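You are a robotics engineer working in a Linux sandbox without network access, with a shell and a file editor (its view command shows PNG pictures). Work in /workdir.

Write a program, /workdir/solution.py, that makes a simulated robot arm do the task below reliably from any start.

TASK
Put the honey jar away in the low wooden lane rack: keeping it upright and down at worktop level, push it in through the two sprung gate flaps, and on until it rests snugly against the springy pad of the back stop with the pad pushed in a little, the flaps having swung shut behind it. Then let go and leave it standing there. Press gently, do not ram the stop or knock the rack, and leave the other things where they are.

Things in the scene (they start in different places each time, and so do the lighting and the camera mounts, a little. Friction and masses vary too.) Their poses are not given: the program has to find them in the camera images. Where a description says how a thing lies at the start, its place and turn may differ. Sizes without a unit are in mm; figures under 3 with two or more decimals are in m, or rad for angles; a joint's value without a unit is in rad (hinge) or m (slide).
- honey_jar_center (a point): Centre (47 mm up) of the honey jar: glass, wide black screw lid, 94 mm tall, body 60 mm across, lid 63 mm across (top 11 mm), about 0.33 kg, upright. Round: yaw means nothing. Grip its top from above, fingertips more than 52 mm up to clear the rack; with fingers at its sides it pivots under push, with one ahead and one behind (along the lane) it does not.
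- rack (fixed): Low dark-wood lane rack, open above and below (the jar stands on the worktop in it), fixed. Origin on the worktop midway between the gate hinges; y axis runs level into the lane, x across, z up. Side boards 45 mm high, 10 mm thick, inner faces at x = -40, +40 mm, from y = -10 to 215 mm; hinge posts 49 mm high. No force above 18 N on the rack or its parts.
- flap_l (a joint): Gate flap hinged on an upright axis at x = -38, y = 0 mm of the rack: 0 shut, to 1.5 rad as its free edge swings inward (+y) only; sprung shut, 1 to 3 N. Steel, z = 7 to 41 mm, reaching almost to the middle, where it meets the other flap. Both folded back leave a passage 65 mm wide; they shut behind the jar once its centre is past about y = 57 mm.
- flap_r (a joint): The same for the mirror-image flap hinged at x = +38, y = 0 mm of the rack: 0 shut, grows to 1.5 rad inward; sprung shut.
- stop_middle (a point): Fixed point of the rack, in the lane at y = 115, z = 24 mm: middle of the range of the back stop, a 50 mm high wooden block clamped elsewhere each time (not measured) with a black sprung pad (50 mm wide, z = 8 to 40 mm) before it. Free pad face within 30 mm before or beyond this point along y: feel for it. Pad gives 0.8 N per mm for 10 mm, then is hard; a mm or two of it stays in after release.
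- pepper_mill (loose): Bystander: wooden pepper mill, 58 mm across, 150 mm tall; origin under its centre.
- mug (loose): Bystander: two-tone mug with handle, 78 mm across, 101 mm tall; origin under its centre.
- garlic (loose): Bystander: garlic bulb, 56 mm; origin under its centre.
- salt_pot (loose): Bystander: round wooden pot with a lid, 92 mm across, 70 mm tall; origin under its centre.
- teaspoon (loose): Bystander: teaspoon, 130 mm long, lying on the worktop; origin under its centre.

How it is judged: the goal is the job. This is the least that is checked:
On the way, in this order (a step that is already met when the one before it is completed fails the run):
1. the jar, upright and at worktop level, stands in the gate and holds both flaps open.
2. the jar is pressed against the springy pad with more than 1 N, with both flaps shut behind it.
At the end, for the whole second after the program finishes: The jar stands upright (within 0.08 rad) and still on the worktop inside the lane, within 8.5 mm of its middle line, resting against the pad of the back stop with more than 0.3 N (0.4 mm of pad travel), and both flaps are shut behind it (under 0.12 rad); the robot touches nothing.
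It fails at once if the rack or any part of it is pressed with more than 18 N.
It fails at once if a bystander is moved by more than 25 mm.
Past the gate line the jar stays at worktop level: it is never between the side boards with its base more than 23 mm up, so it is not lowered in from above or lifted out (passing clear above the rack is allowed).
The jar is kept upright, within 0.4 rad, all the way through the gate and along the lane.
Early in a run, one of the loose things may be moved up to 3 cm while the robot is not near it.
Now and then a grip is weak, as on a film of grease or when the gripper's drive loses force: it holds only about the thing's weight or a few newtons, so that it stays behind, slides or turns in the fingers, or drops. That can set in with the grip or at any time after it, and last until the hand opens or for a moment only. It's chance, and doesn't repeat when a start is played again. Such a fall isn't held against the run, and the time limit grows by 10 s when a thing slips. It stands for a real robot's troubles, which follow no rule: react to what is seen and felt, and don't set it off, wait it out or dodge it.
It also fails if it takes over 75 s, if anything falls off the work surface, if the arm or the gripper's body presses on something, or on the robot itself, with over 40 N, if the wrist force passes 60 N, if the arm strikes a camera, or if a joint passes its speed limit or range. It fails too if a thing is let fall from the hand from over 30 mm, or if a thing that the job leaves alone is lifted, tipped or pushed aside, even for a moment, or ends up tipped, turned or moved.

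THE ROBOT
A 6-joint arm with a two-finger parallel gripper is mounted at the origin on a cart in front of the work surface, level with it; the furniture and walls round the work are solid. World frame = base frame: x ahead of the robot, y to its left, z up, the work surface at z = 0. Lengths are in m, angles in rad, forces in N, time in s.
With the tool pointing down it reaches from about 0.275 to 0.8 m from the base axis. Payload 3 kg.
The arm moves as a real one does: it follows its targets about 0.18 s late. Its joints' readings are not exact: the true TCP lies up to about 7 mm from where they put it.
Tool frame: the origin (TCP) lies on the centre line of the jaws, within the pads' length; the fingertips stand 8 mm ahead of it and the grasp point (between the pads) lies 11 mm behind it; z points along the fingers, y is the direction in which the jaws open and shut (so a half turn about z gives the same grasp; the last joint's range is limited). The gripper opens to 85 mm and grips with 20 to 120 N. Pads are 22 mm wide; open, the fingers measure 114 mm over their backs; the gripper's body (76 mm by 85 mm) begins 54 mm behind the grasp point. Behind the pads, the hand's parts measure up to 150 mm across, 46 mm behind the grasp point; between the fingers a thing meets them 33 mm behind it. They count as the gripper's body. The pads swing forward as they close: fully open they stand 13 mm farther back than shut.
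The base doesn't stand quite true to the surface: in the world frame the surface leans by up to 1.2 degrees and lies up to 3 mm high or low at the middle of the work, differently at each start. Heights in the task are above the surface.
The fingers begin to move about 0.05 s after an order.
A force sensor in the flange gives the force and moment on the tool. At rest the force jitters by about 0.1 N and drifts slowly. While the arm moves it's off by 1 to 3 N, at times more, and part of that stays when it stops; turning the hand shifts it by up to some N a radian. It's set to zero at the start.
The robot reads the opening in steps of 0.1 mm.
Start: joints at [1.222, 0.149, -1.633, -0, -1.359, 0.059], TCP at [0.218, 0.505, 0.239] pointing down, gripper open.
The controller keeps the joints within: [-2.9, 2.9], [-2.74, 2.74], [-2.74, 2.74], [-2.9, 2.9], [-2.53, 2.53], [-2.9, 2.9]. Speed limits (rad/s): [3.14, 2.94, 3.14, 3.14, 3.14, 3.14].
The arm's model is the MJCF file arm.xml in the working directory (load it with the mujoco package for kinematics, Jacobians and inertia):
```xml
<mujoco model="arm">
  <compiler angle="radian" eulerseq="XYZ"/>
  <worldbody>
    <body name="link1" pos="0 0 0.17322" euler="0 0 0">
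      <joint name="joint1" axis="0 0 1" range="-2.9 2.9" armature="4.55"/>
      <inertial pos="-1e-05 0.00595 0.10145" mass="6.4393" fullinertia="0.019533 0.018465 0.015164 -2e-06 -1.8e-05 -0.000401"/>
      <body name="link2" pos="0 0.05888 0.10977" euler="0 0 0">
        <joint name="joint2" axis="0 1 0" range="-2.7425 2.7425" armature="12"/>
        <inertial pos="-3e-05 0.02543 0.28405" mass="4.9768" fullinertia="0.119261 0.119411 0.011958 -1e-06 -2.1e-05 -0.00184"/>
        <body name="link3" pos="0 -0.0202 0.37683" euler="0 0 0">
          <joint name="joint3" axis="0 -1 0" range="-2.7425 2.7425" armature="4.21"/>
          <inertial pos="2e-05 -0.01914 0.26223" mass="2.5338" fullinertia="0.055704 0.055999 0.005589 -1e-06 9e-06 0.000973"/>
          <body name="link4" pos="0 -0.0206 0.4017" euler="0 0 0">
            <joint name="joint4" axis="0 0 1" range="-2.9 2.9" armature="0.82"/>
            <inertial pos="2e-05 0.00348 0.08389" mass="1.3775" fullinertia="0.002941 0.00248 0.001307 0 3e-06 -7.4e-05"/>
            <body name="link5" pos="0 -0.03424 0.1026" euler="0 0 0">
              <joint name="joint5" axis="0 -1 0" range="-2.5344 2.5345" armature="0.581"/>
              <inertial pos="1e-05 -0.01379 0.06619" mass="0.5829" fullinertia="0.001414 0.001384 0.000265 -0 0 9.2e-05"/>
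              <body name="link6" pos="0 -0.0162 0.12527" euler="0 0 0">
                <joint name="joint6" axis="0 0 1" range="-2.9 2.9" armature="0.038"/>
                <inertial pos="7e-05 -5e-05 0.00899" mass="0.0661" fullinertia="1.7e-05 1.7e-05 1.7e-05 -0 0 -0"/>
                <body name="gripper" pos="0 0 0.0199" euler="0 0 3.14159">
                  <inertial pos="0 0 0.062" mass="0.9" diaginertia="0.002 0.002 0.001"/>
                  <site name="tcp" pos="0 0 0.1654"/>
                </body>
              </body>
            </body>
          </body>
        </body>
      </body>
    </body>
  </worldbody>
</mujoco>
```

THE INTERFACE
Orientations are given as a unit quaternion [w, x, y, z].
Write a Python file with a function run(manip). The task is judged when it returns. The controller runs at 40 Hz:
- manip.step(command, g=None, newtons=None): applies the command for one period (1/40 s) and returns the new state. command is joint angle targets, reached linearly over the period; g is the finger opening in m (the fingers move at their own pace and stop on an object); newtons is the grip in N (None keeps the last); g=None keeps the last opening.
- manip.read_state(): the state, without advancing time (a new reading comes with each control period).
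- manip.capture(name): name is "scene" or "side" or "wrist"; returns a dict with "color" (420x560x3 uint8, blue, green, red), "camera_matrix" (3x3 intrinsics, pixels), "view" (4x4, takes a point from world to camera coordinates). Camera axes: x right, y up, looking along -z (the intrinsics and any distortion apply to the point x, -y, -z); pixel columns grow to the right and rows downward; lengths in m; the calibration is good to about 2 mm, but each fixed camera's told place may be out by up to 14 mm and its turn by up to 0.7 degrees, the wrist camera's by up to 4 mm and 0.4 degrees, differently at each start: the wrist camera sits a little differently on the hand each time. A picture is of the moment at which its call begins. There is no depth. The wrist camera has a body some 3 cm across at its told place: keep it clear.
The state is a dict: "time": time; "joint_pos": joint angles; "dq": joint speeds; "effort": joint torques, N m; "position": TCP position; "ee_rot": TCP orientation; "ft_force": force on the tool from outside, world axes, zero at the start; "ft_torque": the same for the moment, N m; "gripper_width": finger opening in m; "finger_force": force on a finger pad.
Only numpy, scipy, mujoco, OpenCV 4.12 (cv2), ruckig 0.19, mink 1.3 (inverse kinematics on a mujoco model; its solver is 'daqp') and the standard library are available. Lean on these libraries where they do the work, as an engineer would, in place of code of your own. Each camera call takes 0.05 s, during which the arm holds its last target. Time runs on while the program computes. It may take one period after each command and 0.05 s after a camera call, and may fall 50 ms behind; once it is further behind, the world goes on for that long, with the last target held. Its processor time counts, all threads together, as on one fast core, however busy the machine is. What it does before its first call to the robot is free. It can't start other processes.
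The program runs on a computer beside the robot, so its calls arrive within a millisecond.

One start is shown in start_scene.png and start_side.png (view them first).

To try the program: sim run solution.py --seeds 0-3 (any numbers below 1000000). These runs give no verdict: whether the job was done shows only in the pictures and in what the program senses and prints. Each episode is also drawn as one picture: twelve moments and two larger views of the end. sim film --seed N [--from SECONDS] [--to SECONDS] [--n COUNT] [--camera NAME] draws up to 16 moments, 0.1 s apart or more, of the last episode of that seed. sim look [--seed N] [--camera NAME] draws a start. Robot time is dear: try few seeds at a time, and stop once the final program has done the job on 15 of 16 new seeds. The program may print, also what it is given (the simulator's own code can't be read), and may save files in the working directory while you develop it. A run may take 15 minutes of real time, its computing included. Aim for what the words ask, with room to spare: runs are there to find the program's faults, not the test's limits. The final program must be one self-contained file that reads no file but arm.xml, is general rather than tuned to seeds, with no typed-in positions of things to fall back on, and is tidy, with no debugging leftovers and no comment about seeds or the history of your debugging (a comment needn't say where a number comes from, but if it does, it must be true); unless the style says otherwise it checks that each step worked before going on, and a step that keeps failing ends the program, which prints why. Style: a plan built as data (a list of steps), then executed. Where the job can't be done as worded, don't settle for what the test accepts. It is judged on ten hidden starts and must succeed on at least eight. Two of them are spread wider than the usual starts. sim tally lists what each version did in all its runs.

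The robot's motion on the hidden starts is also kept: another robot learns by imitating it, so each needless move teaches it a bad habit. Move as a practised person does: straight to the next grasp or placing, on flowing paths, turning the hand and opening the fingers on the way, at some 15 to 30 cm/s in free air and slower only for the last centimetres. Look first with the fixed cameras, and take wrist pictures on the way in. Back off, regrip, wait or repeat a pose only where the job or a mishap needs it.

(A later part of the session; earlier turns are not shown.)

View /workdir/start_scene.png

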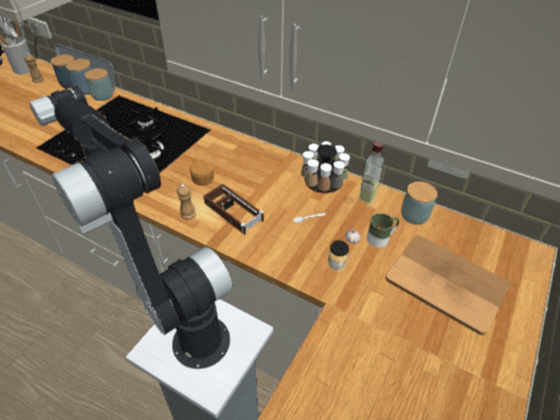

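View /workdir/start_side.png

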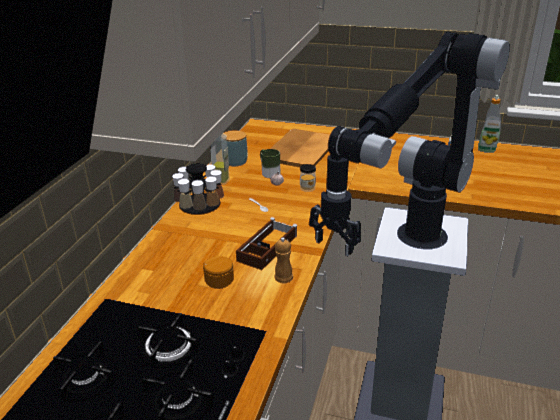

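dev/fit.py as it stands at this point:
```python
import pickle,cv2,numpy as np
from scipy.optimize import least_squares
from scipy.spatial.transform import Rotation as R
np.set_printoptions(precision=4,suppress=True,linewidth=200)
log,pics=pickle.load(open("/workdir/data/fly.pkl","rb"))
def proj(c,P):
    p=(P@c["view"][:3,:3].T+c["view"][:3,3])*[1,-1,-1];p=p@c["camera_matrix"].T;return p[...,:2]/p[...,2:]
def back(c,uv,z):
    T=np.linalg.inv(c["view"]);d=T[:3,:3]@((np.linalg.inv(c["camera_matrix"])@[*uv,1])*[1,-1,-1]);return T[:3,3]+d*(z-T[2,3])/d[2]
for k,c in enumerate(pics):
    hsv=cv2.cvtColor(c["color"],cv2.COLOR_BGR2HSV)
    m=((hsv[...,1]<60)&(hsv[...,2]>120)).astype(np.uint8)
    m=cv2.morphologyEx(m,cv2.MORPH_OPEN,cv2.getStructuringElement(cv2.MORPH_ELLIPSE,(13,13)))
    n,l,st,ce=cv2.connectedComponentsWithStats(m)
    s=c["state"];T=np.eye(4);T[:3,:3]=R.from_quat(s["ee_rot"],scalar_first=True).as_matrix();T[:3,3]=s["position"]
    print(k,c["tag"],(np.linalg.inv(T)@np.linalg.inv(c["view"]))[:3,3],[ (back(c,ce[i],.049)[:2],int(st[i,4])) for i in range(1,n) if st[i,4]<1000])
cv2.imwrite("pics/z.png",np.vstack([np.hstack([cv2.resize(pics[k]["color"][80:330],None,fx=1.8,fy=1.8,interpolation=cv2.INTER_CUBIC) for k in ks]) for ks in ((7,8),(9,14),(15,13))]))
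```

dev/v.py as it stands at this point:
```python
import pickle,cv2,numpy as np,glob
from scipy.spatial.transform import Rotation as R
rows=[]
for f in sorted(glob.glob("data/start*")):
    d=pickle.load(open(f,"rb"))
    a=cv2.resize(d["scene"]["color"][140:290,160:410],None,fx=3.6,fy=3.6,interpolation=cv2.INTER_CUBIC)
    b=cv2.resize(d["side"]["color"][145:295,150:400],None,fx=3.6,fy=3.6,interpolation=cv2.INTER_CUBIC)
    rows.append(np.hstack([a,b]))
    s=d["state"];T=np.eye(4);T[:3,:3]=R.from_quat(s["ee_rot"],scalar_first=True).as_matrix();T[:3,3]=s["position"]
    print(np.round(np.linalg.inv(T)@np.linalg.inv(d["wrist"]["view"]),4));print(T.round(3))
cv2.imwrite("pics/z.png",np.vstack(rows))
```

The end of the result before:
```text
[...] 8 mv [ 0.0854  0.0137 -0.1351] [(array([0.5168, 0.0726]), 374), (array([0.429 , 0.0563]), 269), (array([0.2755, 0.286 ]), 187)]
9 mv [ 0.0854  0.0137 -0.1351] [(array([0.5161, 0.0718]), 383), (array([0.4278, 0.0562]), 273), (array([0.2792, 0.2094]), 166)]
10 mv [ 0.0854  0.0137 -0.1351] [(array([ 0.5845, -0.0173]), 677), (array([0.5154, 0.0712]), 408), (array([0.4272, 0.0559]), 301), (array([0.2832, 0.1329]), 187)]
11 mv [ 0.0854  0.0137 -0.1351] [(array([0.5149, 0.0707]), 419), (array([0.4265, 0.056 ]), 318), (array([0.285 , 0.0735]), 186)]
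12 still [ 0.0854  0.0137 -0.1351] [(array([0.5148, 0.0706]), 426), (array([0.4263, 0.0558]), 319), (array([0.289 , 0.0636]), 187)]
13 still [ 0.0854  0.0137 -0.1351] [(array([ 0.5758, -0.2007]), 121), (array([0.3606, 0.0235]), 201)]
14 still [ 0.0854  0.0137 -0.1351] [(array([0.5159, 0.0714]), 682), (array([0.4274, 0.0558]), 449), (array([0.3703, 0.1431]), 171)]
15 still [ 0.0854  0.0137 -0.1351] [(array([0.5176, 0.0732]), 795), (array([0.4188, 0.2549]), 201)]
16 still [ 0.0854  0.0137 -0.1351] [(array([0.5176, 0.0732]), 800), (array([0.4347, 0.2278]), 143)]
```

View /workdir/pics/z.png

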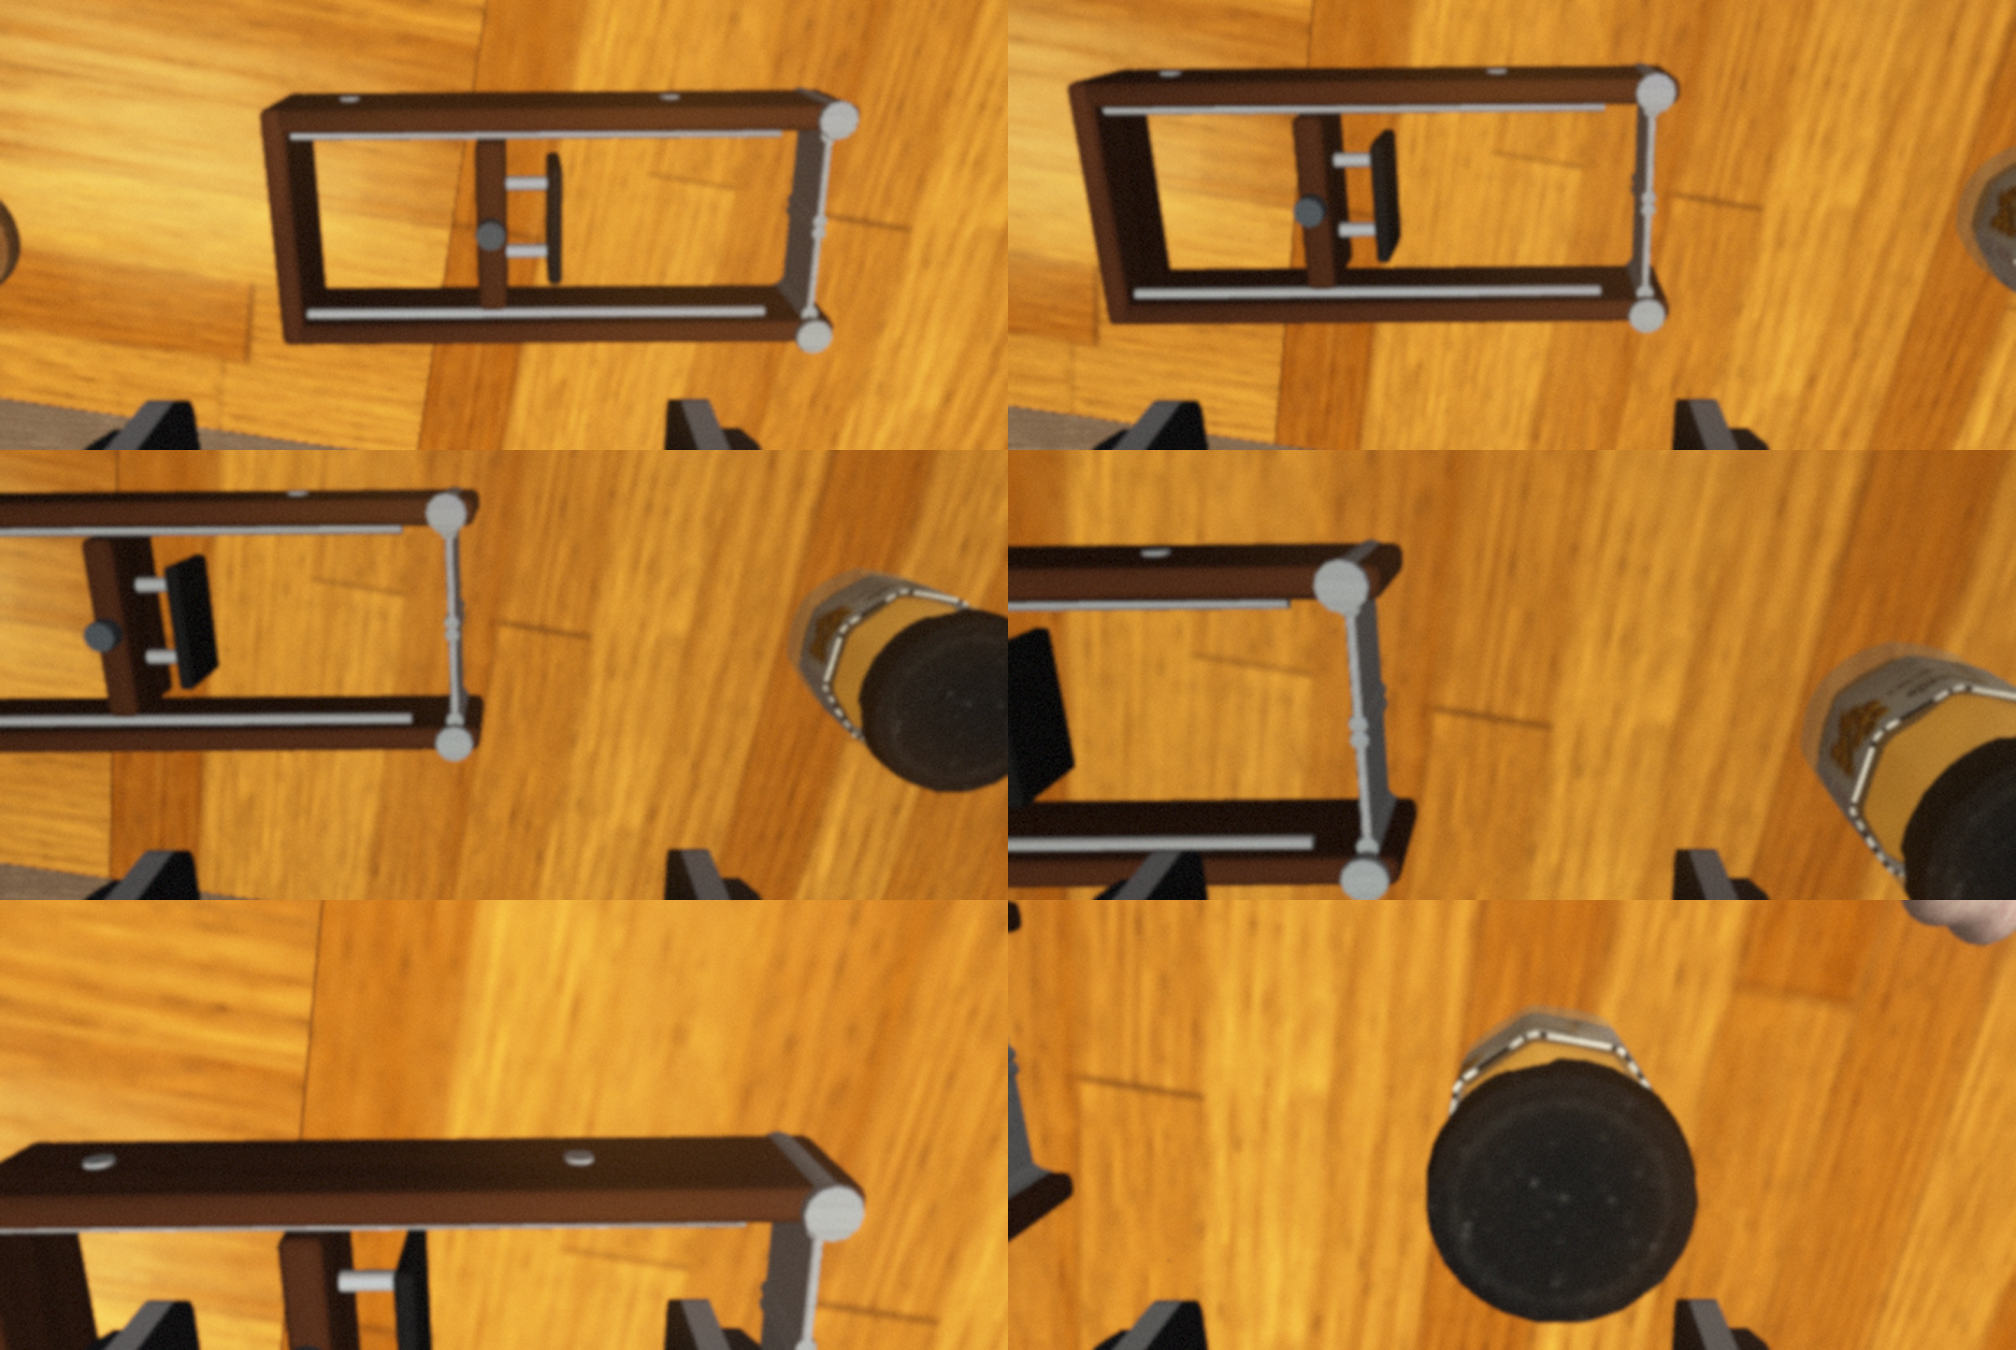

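```bash
cd /workdir; cat > dev/calib.py <<'E'
import pickle,cv2,numpy as np,sys
from scipy.optimize import least_squares
from scipy.spatial.transform import Rotation as R
np.set_printoptions(precision=4,suppress=True,linewidth=200)
log,pics=pickle.load(open("/workdir/data/fly.pkl","rb"))
names="x y z yaw tx ty cx cy cz k1 f yend yin capx capr capz y0 bias jx jy jz lr lb pady lat".split()
x0=np.array([.473,.065,0,.19,0,0,0,0,0,0,0,.225,.215,.045,.007,.049,-.01,0,.47,-.09,.094,.0315,.011,.125,0])
def proj(c,P,x):
    p=(P@c["view"][:3,:3].T+c["view"][:3,3])@R.from_rotvec(x[6:9]).as_matrix().T*[1,-1,-1];n=p[:,:2]/p[:,2:]
    n=n*(1+x[10]+x[9]*(n**2).sum(1,keepdims=True));K=c["camera_matrix"];return n*K[0,0]+K[:2,2]
def model(x):
    d=dict(zip(names,x));P=[];T=[];N1=[];N2=[];C=[]
    def e(a,b,n1,n2,n):
        for t in np.linspace(0,1,n): P.append(np.array(a)*(1-t)+np.array(b)*t);T.append(np.subtract(b,a));N1.append(n1);N2.append(n2);C.append(0)
    for s in(1,-1):
        for z,nz in((0,-1),(.045,1)):
            e((s*.05,.015,z),(s*.05,.205,z),(s,0,0),(0,0,nz),20)
            if z==0:e((s*.043,d["y0"],z),(s*.047,d["y0"],z),(0,-1,0),(0,0,nz),2)
        e((s*.04,.03,0),(s*.04,.19,0),(-s,0,0),(0,0,-1),16)
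    for z,nz in((0,-1),(.045,1)): e((-.04,d["yend"],z),(.04,d["yend"],z),(0,1,0),(0,0,nz),10)
    e((-.03,d["yin"],0),(.02,d["yin"],0),(0,-1,0),(0,0,-1),6)
    for z,nz in((.008,-1),(.04,1)): e((-.018,d["pady"],z),(.018,d["pady"],z),(0,-1,0),(0,0,nz),6)
    for s in(1,-1):
        for a in np.arange(12)*np.pi/6:
            u=np.array([np.cos(a),np.sin(a),0]);P.append(np.array([s*d["capx"],0,d["capz"]])+d["capr"]*u);T.append([-u[1],u[0],0]);N1.append(u);N2.append(u);C.append(1)
    Rr=R.from_rotvec([x[4],x[5],0]).as_matrix()@R.from_euler("z",x[3]).as_matrix()
    P=np.array(P)@Rr.T+x[:3];T=np.array(T)@Rr.T;N1=np.array(N1)@Rr.T;N2=np.array(N2)@Rr.T
    a=np.arange(40)*np.pi/20;u=np.c_[np.cos(a),np.sin(a),0*a]@Rr.T;up=Rr[:,2]
    for dz,s in((0,1),(-d["lb"],-1)):
        P=np.r_[P,x[18:21]+d["lr"]*u+dz*up];T=np.r_[T,np.cross(up,u)];N1=np.r_[N1,u];N2=np.r_[N2,np.tile(s*up,(40,1))];C+=[2]*40
    return P,T/np.linalg.norm(T,axis=1,keepdims=True),N1,N2,np.array(C)
def meas(c,x,r):
    P,T,N1,N2,C=model(x);v=np.linalg.inv(c["view"])[:3,3]-P
    ok=((v*N1).sum(1)*(v*N2).sum(1)<0)|(C==1)
    uv=proj(c,P,x);t=proj(c,P+1e-3*T,x)-uv;n=np.c_[t[:,1],-t[:,0]];n/=np.linalg.norm(n,axis=1,keepdims=True)
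    n*=np.sign(((proj(c,P+1e-3*(N1+N2),x)-uv)*n).sum(1))[:,None]
    s=np.arange(-r,r+.1,.5);g=(uv[:,None]+n[:,None]*s[:,None]).astype(np.float32)
    im=cv2.remap(cv2.GaussianBlur(c["color"].astype(np.float32),(0,0),.8),g[...,0],g[...,1],cv2.INTER_LINEAR,borderValue=(np.nan,)*3)
    pr=np.einsum("nsc,nc->ns",im,np.array([[-1,0,1],[-1,0,0],[0,0,1]])[C]);gr=pr[:,2:]-pr[:,:-2]
    ok&=np.isfinite(gr).all(1)&~((uv[:,1]>295)&((uv[:,0]<120)|(uv[:,0]>360)));gr=np.nan_to_num(gr);k=gr[:,1:-1].argmax(1)+1;i=np.arange(len(k))
    a,b,cc=gr[i,k-1],gr[i,k],gr[i,k+1];ok&=(b>14)&(b>=a)&(b>=cc)
    off=s[k+1]+.25*(a-cc)/(a-2*b+cc-1e-9)
    return np.where(ok)[0],(uv+n*off[:,None])[ok],n[ok]
use=pics[4:16]
for fixed in (["k1","f","lat","capz","lb"],["f","lat","capz","lb"],["lat","capz"]):
  x=x0.copy()
  free=[i for i,n in enumerate(names) if n not in fixed]
  for r in(20,12,6,4,4):
    M=[meas(c,x,r) for c in use]
    fr=free if r<12 else [0,1,2,3,11,18,19,23]
    def res(v):
        y=x.copy();y[fr]=v;P=model(y)[0]
        return np.concatenate([((proj(c,P[i],y)-q)*n).sum(1)+y[17] for c,(i,q,n) in zip(use,M)])
    o=least_squares(res,x[fr],loss="cauchy",f_scale=.5 if r<12 else 2,x_scale="jac");x[fr]=o.x
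  print({n:round(float(v),4) for n,v in zip(names,x)},np.median(abs(o.fun)),o.cost,len(o.fun))
ims=[]
for c,(i,q,n) in list(zip(use,M))[1::2]:
    im=cv2.resize(c["color"],None,fx=1.3,fy=1.3);uv=proj(c,model(x)[0][i],x);e=((uv-q)*n).sum(1)
    for p,ee in zip(uv,e): cv2.circle(im,tuple(((p+.5)*1.3).astype(int)),2,(0,255,0) if abs(ee)<.7 else (255,0,255),-1)
    ims.append(im)
cv2.imwrite("pics/z.png",np.vstack([np.hstack(ims[:3]),np.hstack(ims[3:])]))
E
python dev/calib.py
```

View /workdir/pics/z.png

```text
{'x': 0.4675, 'y': 0.0649, 'z': -0.0005, 'yaw': 0.166, 'tx': 0.0054, 'ty': 0.0336, 'cx': 0.0088, 'cy': -0.0036, 'cz': 0.0089, 'k1': 0.0, 'f': 0.0, 'yend': 0.221, 'yin': 0.2096, 'capx': 0.0449, 'capr': 0.0085, 'capz': 0.049, 'y0': -0.0101, 'bias': -1.6563, 'jx': 0.4708, 'jy': -0.0971, 'jz': 0.0886, 'lr': 0.032, 'lb': 0.011, 'pady': 0.1251, 'lat': 0.0} 0.23873222186166365 42.18850562901874 804
{'x': 0.4675, 'y': 0.0648, 'z': -0.0006, 'yaw': 0.1662, 'tx': 0.0043, 'ty': 0.0345, 'cx': 0.009, 'cy': -0.0035, 'cz': 0.0088, 'k1': 0.0009, 'f': 0.0, 'yend': 0.221, 'yin': 0.2097, 'capx': 0.0449, 'capr': 0.0084, 'capz': 0.049, 'y0': -0.01, 'bias': -1.627, 'jx': 0.4708, 'jy': -0.0973, 'jz': 0.0884, 'lr': 0.032, 'lb': 0.011, 'pady': 0.1252, 'lat': 0.0} 0.23457614761379297 42.27345116315574 804
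{'x': 0.4663, 'y': 0.064, 'z': -0.0048, 'yaw': 0.1674, 'tx': 0.0024, 'ty': 0.0302, 'cx': 0.0086, 'cy': -0.0019, 'cz': 0.0089, 'k1': -0.0024, 'f': 0.0154, 'yend': 0.221, 'yin': 0.2095, 'capx': 0.0449, 'capr': 0.0085, 'capz': 0.049, 'y0': -0.0102, 'bias': -1.7478, 'jx': 0.4668, 'jy': -0.0981, 'jz': 0.0812, 'lr': 0.0324, 'lb': 0.0107, 'pady': 0.1254, 'lat': 0.0} 0.20360651329806745 39.30370637592012 800
```

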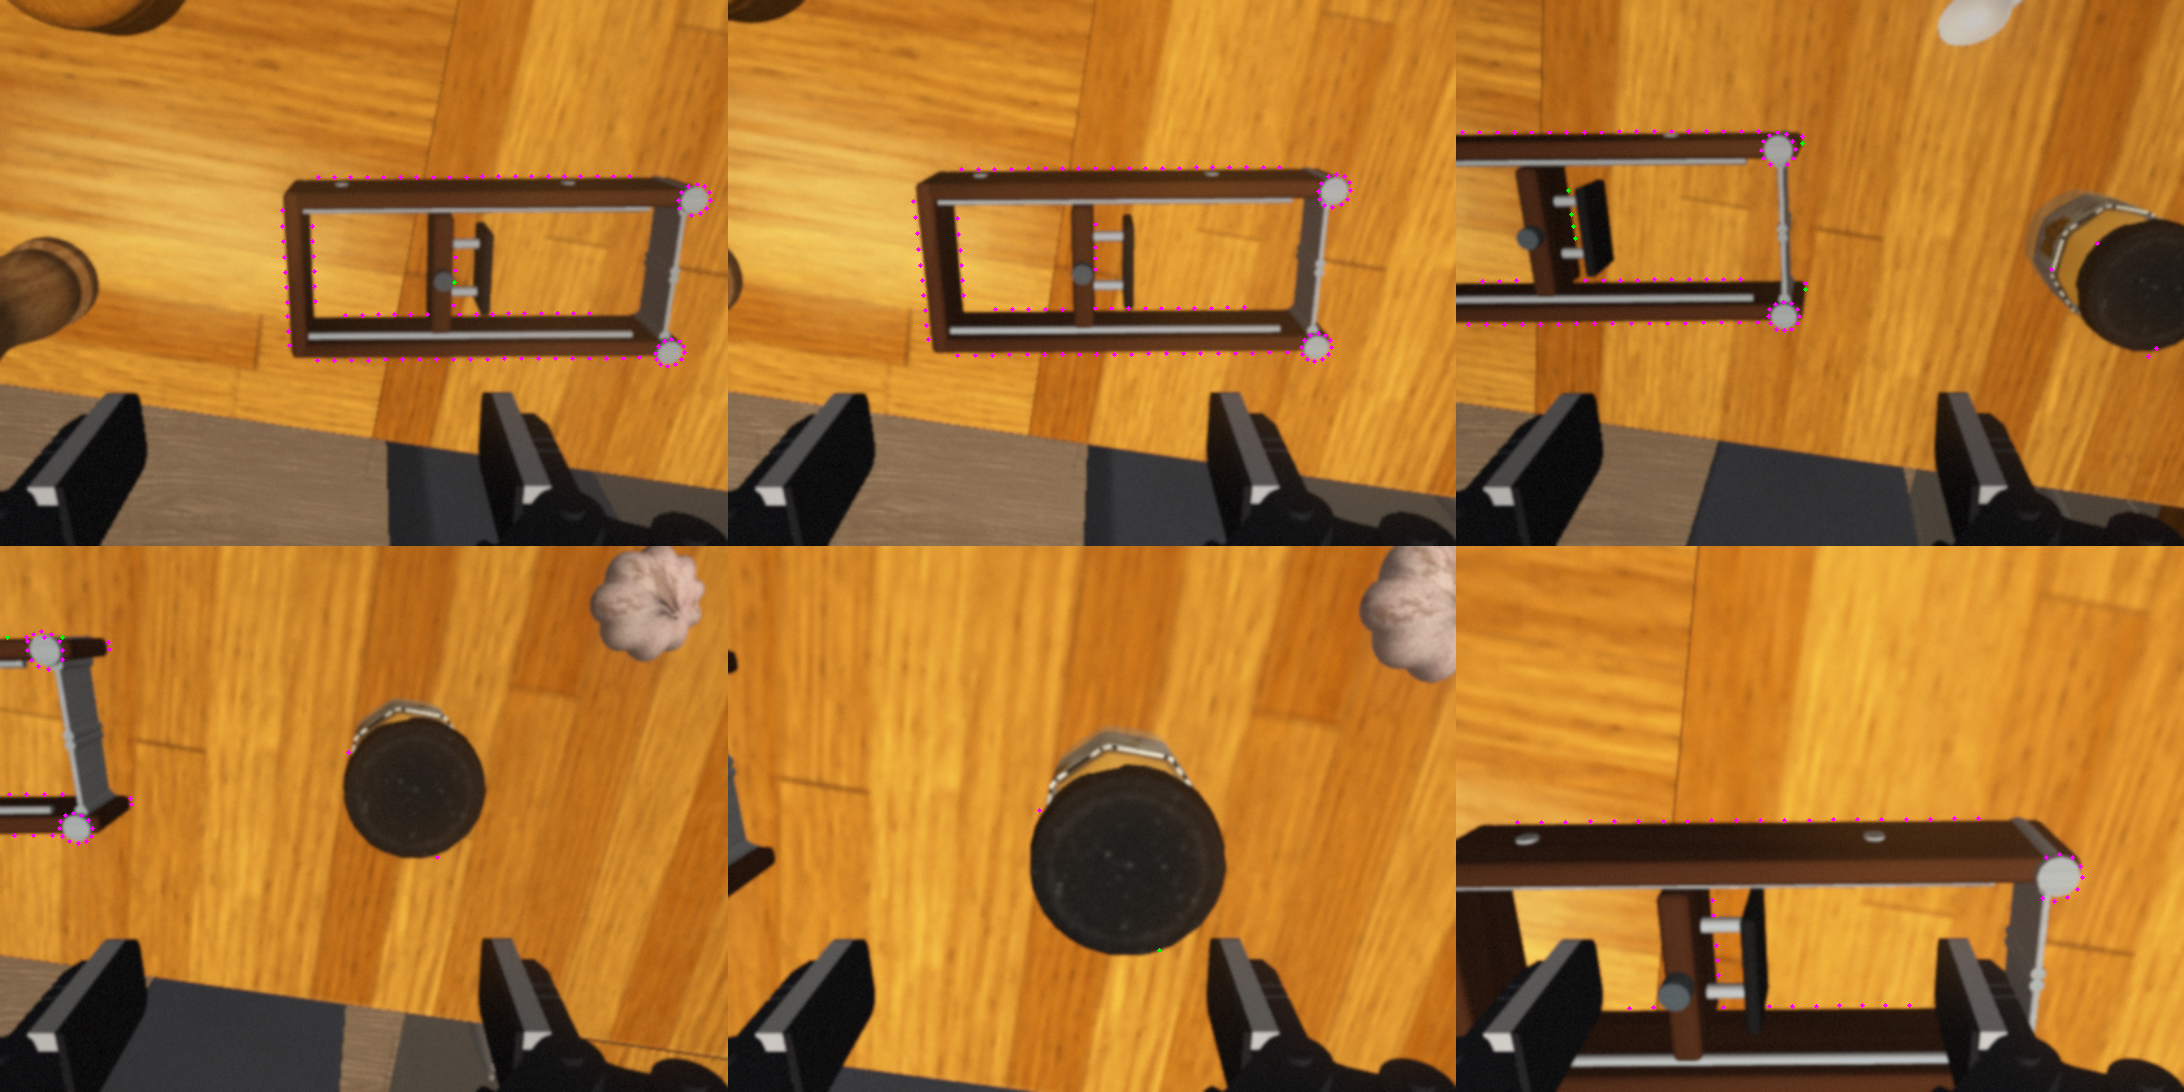

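```bash
cd /workdir; python - <<'E'
s=open("dev/calib.py").read()
s=s.replace('pady lat"','pady rho lrho"').replace(".47,-.09,.094,.0315,.011,.125,0]",".478,-.083,.094,.0315,.011,.108,.002,.001]").replace(".225,.215,.045,.007",".22,.21,.045,.0075")
s=s.replace("    return P,T/np","    C=np.array(C);rho=np.array([d['rho'],0,d['lrho']])[C];P=P-rho[:,None]*(N1+N2)\n    return P,T/np").replace("N1,N2,np.array(C)","N1,N2,C,rho")
s=s.replace("P,T,N1,N2,C=model(x)","P,T,N1,N2,C,rho=model(x)").replace("    s=np.arange(-r","    uv=uv+n*(rho*452/np.linalg.norm(v,axis=1))[:,None]\n    s=np.arange(-r")
s=s.replace("P=model(y)[0]","P,*_,rho=model(y)").replace("+y[17] for","+y[17]+rho[i]*452/abs(P[i]@c['view'][2,:3]+c['view'][2,3]) for")
s=s.replace('(["k1","f","lat","capz","lb"],["f","lat","capz","lb"],["lat","capz"])','(["k1","f","bias","capz"],["k1","f","capz"],["capz"])')
s=s.replace("e=((uv-q)*n).sum(1)","P,*_,rho=model(x);uv=uv+n*(x[17]+rho[i]*452/abs(P[i]@c['view'][2,:3]+c['view'][2,3]))[:,None];e=((uv-q)*n).sum(1)")
s=s.replace("for r in(20,12","for r in(12,12")
open("dev/calib.py","w").write(s)
E
python - <<'E'
exec(open("/workdir/dev/fit.py").read().split("for k,c")[0])
print(back(pics[13],(303,243),.09),back(pics[7],(308,215),.04))
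E
python dev/calib.py
```

View /workdir/pics/z.png

```text
[ 0.4886 -0.108   0.09  ] [0.4478 0.1679 0.04  ]
{'x': 0.4689, 'y': 0.0643, 'z': -0.0012, 'yaw': 0.17, 'tx': -0.0043, 'ty': 0.0294, 'cx': 0.0042, 'cy': -0.0028, 'cz': 0.0089, 'k1': 0.0, 'f': 0.0, 'yend': 0.221, 'yin': 0.2112, 'capx': 0.0449, 'capr': 0.0074, 'capz': 0.049, 'y0': -0.0096, 'bias': 0.0, 'jx': 0.4735, 'jy': -0.0952, 'jz': -0.0775, 'lr': 0.0189, 'lb': -0.3225, 'pady': 0.1035, 'rho': 0.004, 'lrho': -0.2346} 0.15395962995267354 22.724271079559706 833
{'x': 0.4688, 'y': 0.0646, 'z': -0.001, 'yaw': 0.1692, 'tx': -0.0017, 'ty': 0.0287, 'cx': 0.005, 'cy': -0.0031, 'cz': 0.0089, 'k1': 0.0, 'f': 0.0, 'yend': 0.2209, 'yin': 0.2108, 'capx': 0.0449, 'capr': 0.0077, 'capz': 0.049, 'y0': -0.0098, 'bias': -0.4732, 'jx': 0.4712, 'jy': -0.0974, 'jz': -0.0994, 'lr': 0.0158, 'lb': -0.3553, 'pady': 0.1033, 'rho': 0.003, 'lrho': -0.2635} 0.14318293635477009 20.656395662989734 839
{'x': 0.4686, 'y': 0.0645, 'z': -0.0016, 'yaw': 0.1693, 'tx': -0.002, 'ty': 0.0283, 'cx': 0.005, 'cy': -0.003, 'cz': 0.0089, 'k1': -0.0014, 'f': 0.0024, 'yend': 0.2209, 'yin': 0.2107, 'capx': 0.0449, 'capr': 0.0077, 'capz': 0.049, 'y0': -0.0098, 'bias': -0.4887, 'jx': 0.4765, 'jy': -0.0913, 'jz': 0.0826, 'lr': 0.0286, 'lb': -0.0035, 'pady': 0.1033, 'rho': 0.003, 'lrho': -0.0145} 0.14719927931503252 21.026025465003947 837
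```

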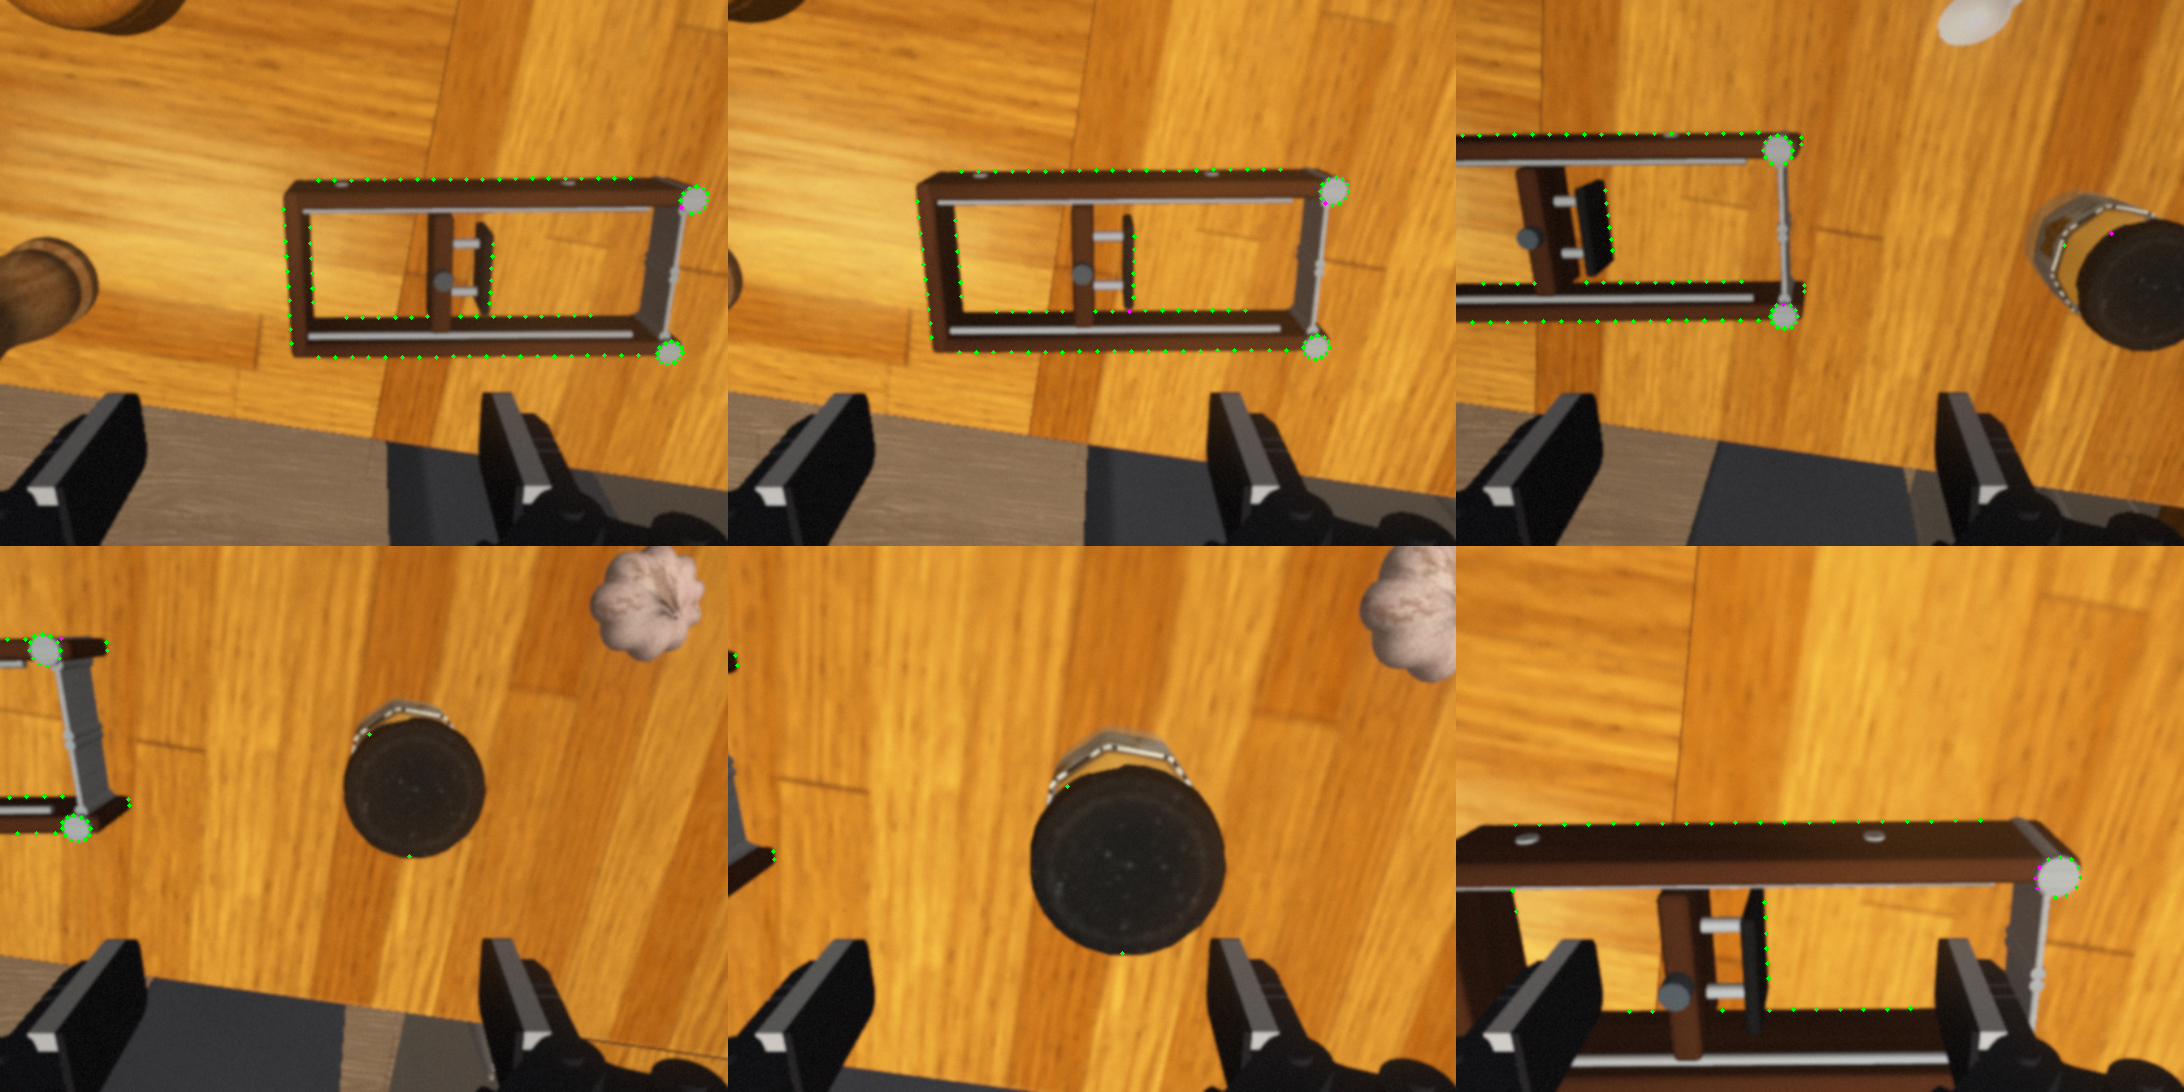

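```bash
cd /workdir; sed -i 's/.478,-.083,.094/.486,-.108,.094/; s/\[0,1,2,3,11,18,19,23\]/[0,1,2,3,5,8,11,18,19,23]/; s/\["k1","f","capz"\],\["capz"\]/["k1","f","capz"],["k1","f","capz","lrho","lb"]/' dev/calib.py; python dev/calib.py
```

View /workdir/pics/z.png

```text
{'x': 0.469, 'y': 0.0645, 'z': -0.0012, 'yaw': 0.1701, 'tx': -0.0043, 'ty': 0.0291, 'cx': 0.004, 'cy': -0.0031, 'cz': 0.0088, 'k1': 0.0, 'f': 0.0, 'yend': 0.221, 'yin': 0.2111, 'capx': 0.0449, 'capr': 0.0074, 'capz': 0.049, 'y0': -0.0096, 'bias': 0.0, 'jx': 0.4866, 'jy': -0.1093, 'jz': 0.0971, 'lr': 0.0314, 'lb': 0.021, 'pady': 0.1035, 'rho': 0.004, 'lrho': 0.0077} 0.17271893033202046 37.17610571658362 1018
{'x': 0.4688, 'y': 0.0646, 'z': -0.0011, 'yaw': 0.1693, 'tx': -0.002, 'ty': 0.0285, 'cx': 0.0047, 'cy': -0.0032, 'cz': 0.0088, 'k1': 0.0, 'f': 0.0, 'yend': 0.221, 'yin': 0.2108, 'capx': 0.0449, 'capr': 0.0076, 'capz': 0.049, 'y0': -0.0098, 'bias': -0.4449, 'jx': 0.4863, 'jy': -0.1094, 'jz': 0.0964, 'lr': 0.0317, 'lb': 0.0201, 'pady': 0.1034, 'rho': 0.0031, 'lrho': 0.0072} 0.16742434166318415 34.61101659170557 1021
{'x': 0.4689, 'y': 0.0645, 'z': -0.0011, 'yaw': 0.1693, 'tx': -0.0018, 'ty': 0.0284, 'cx': 0.0046, 'cy': -0.0031, 'cz': 0.0088, 'k1': 0.0, 'f': 0.0, 'yend': 0.221, 'yin': 0.2108, 'capx': 0.0449, 'capr': 0.0076, 'capz': 0.049, 'y0': -0.0098, 'bias': -0.4379, 'jx': 0.4863, 'jy': -0.1093, 'jz': 0.0921, 'lr': 0.0314, 'lb': 0.011, 'pady': 0.1033, 'rho': 0.0031, 'lrho': 0.001} 0.1669906431192416 34.67078951219365 1021
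```

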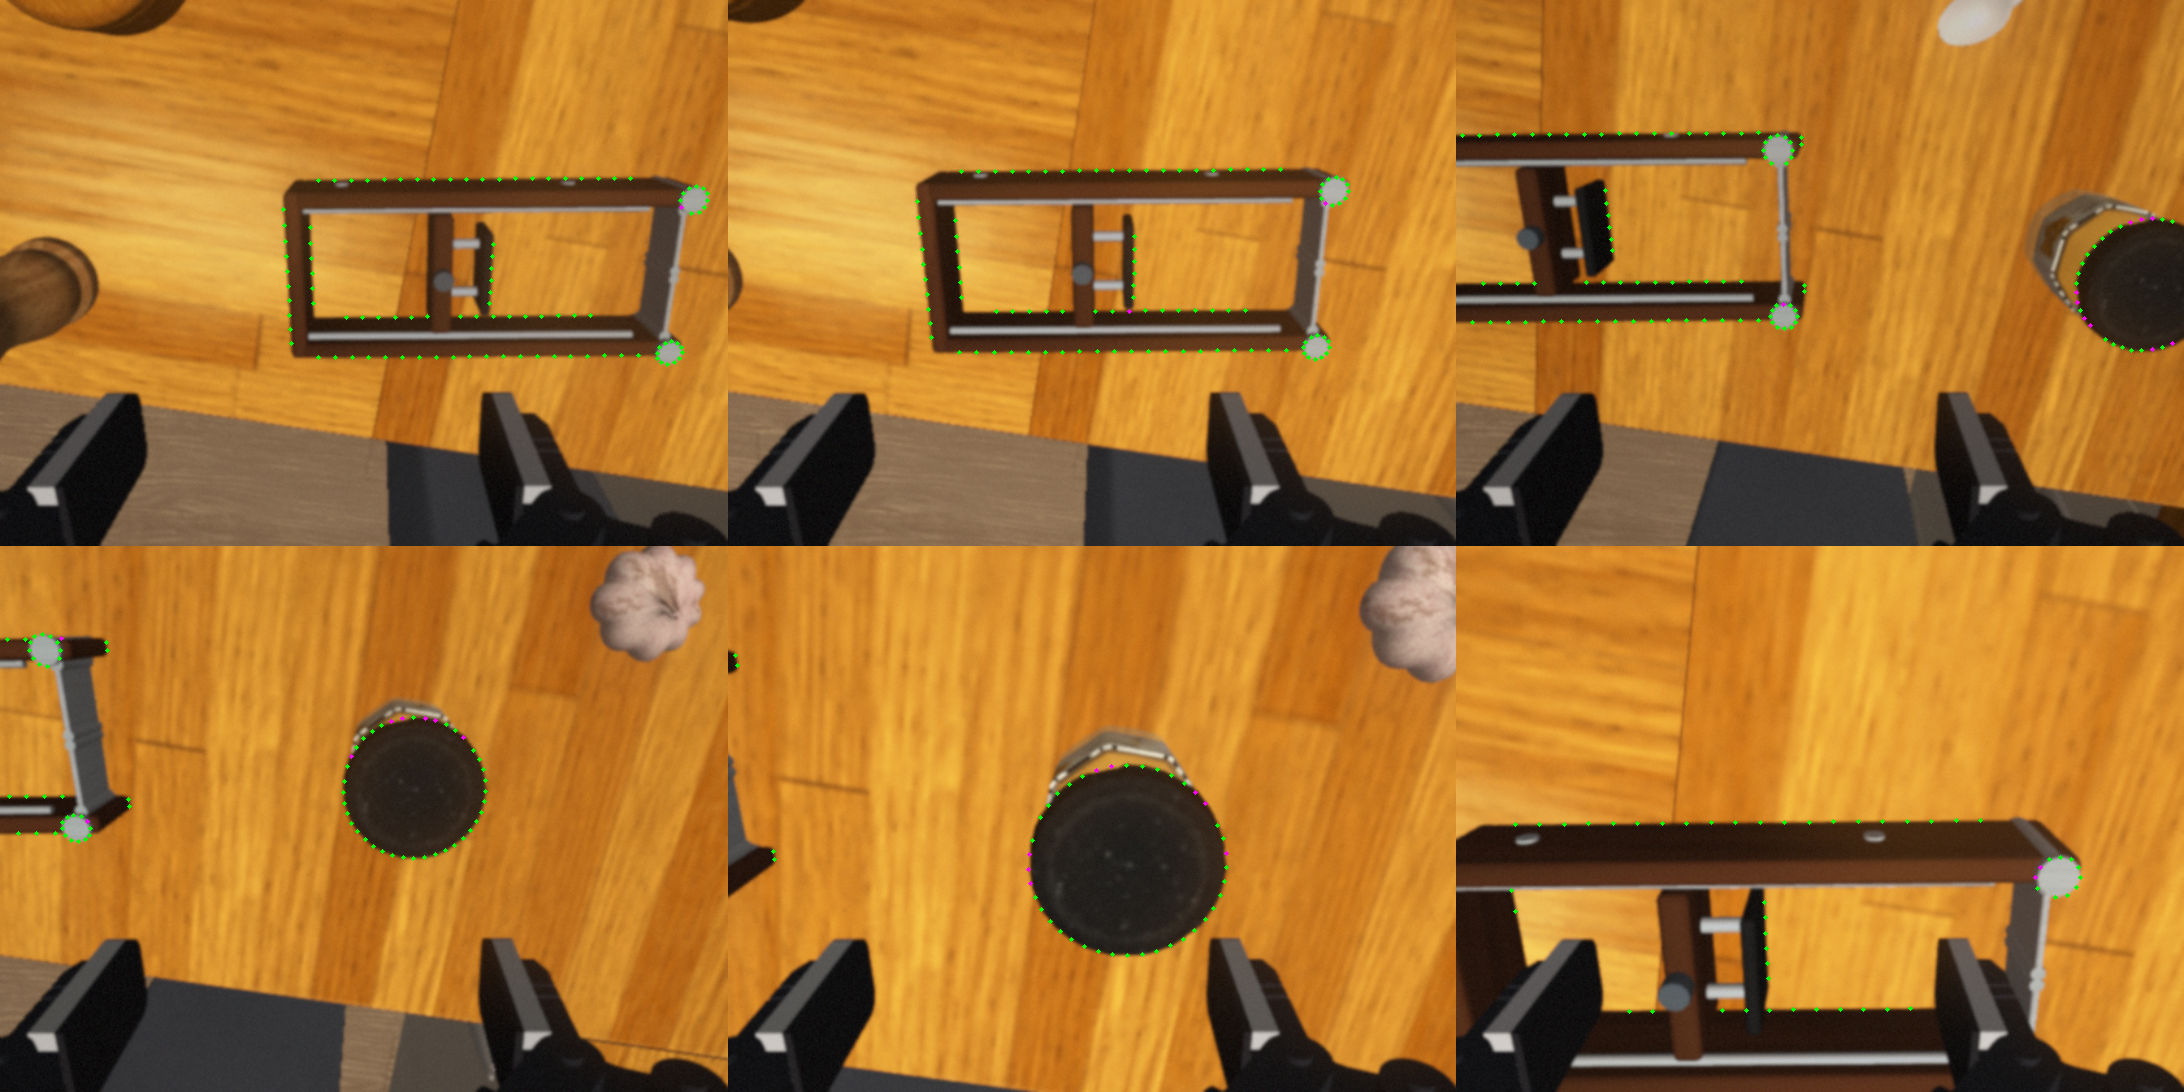

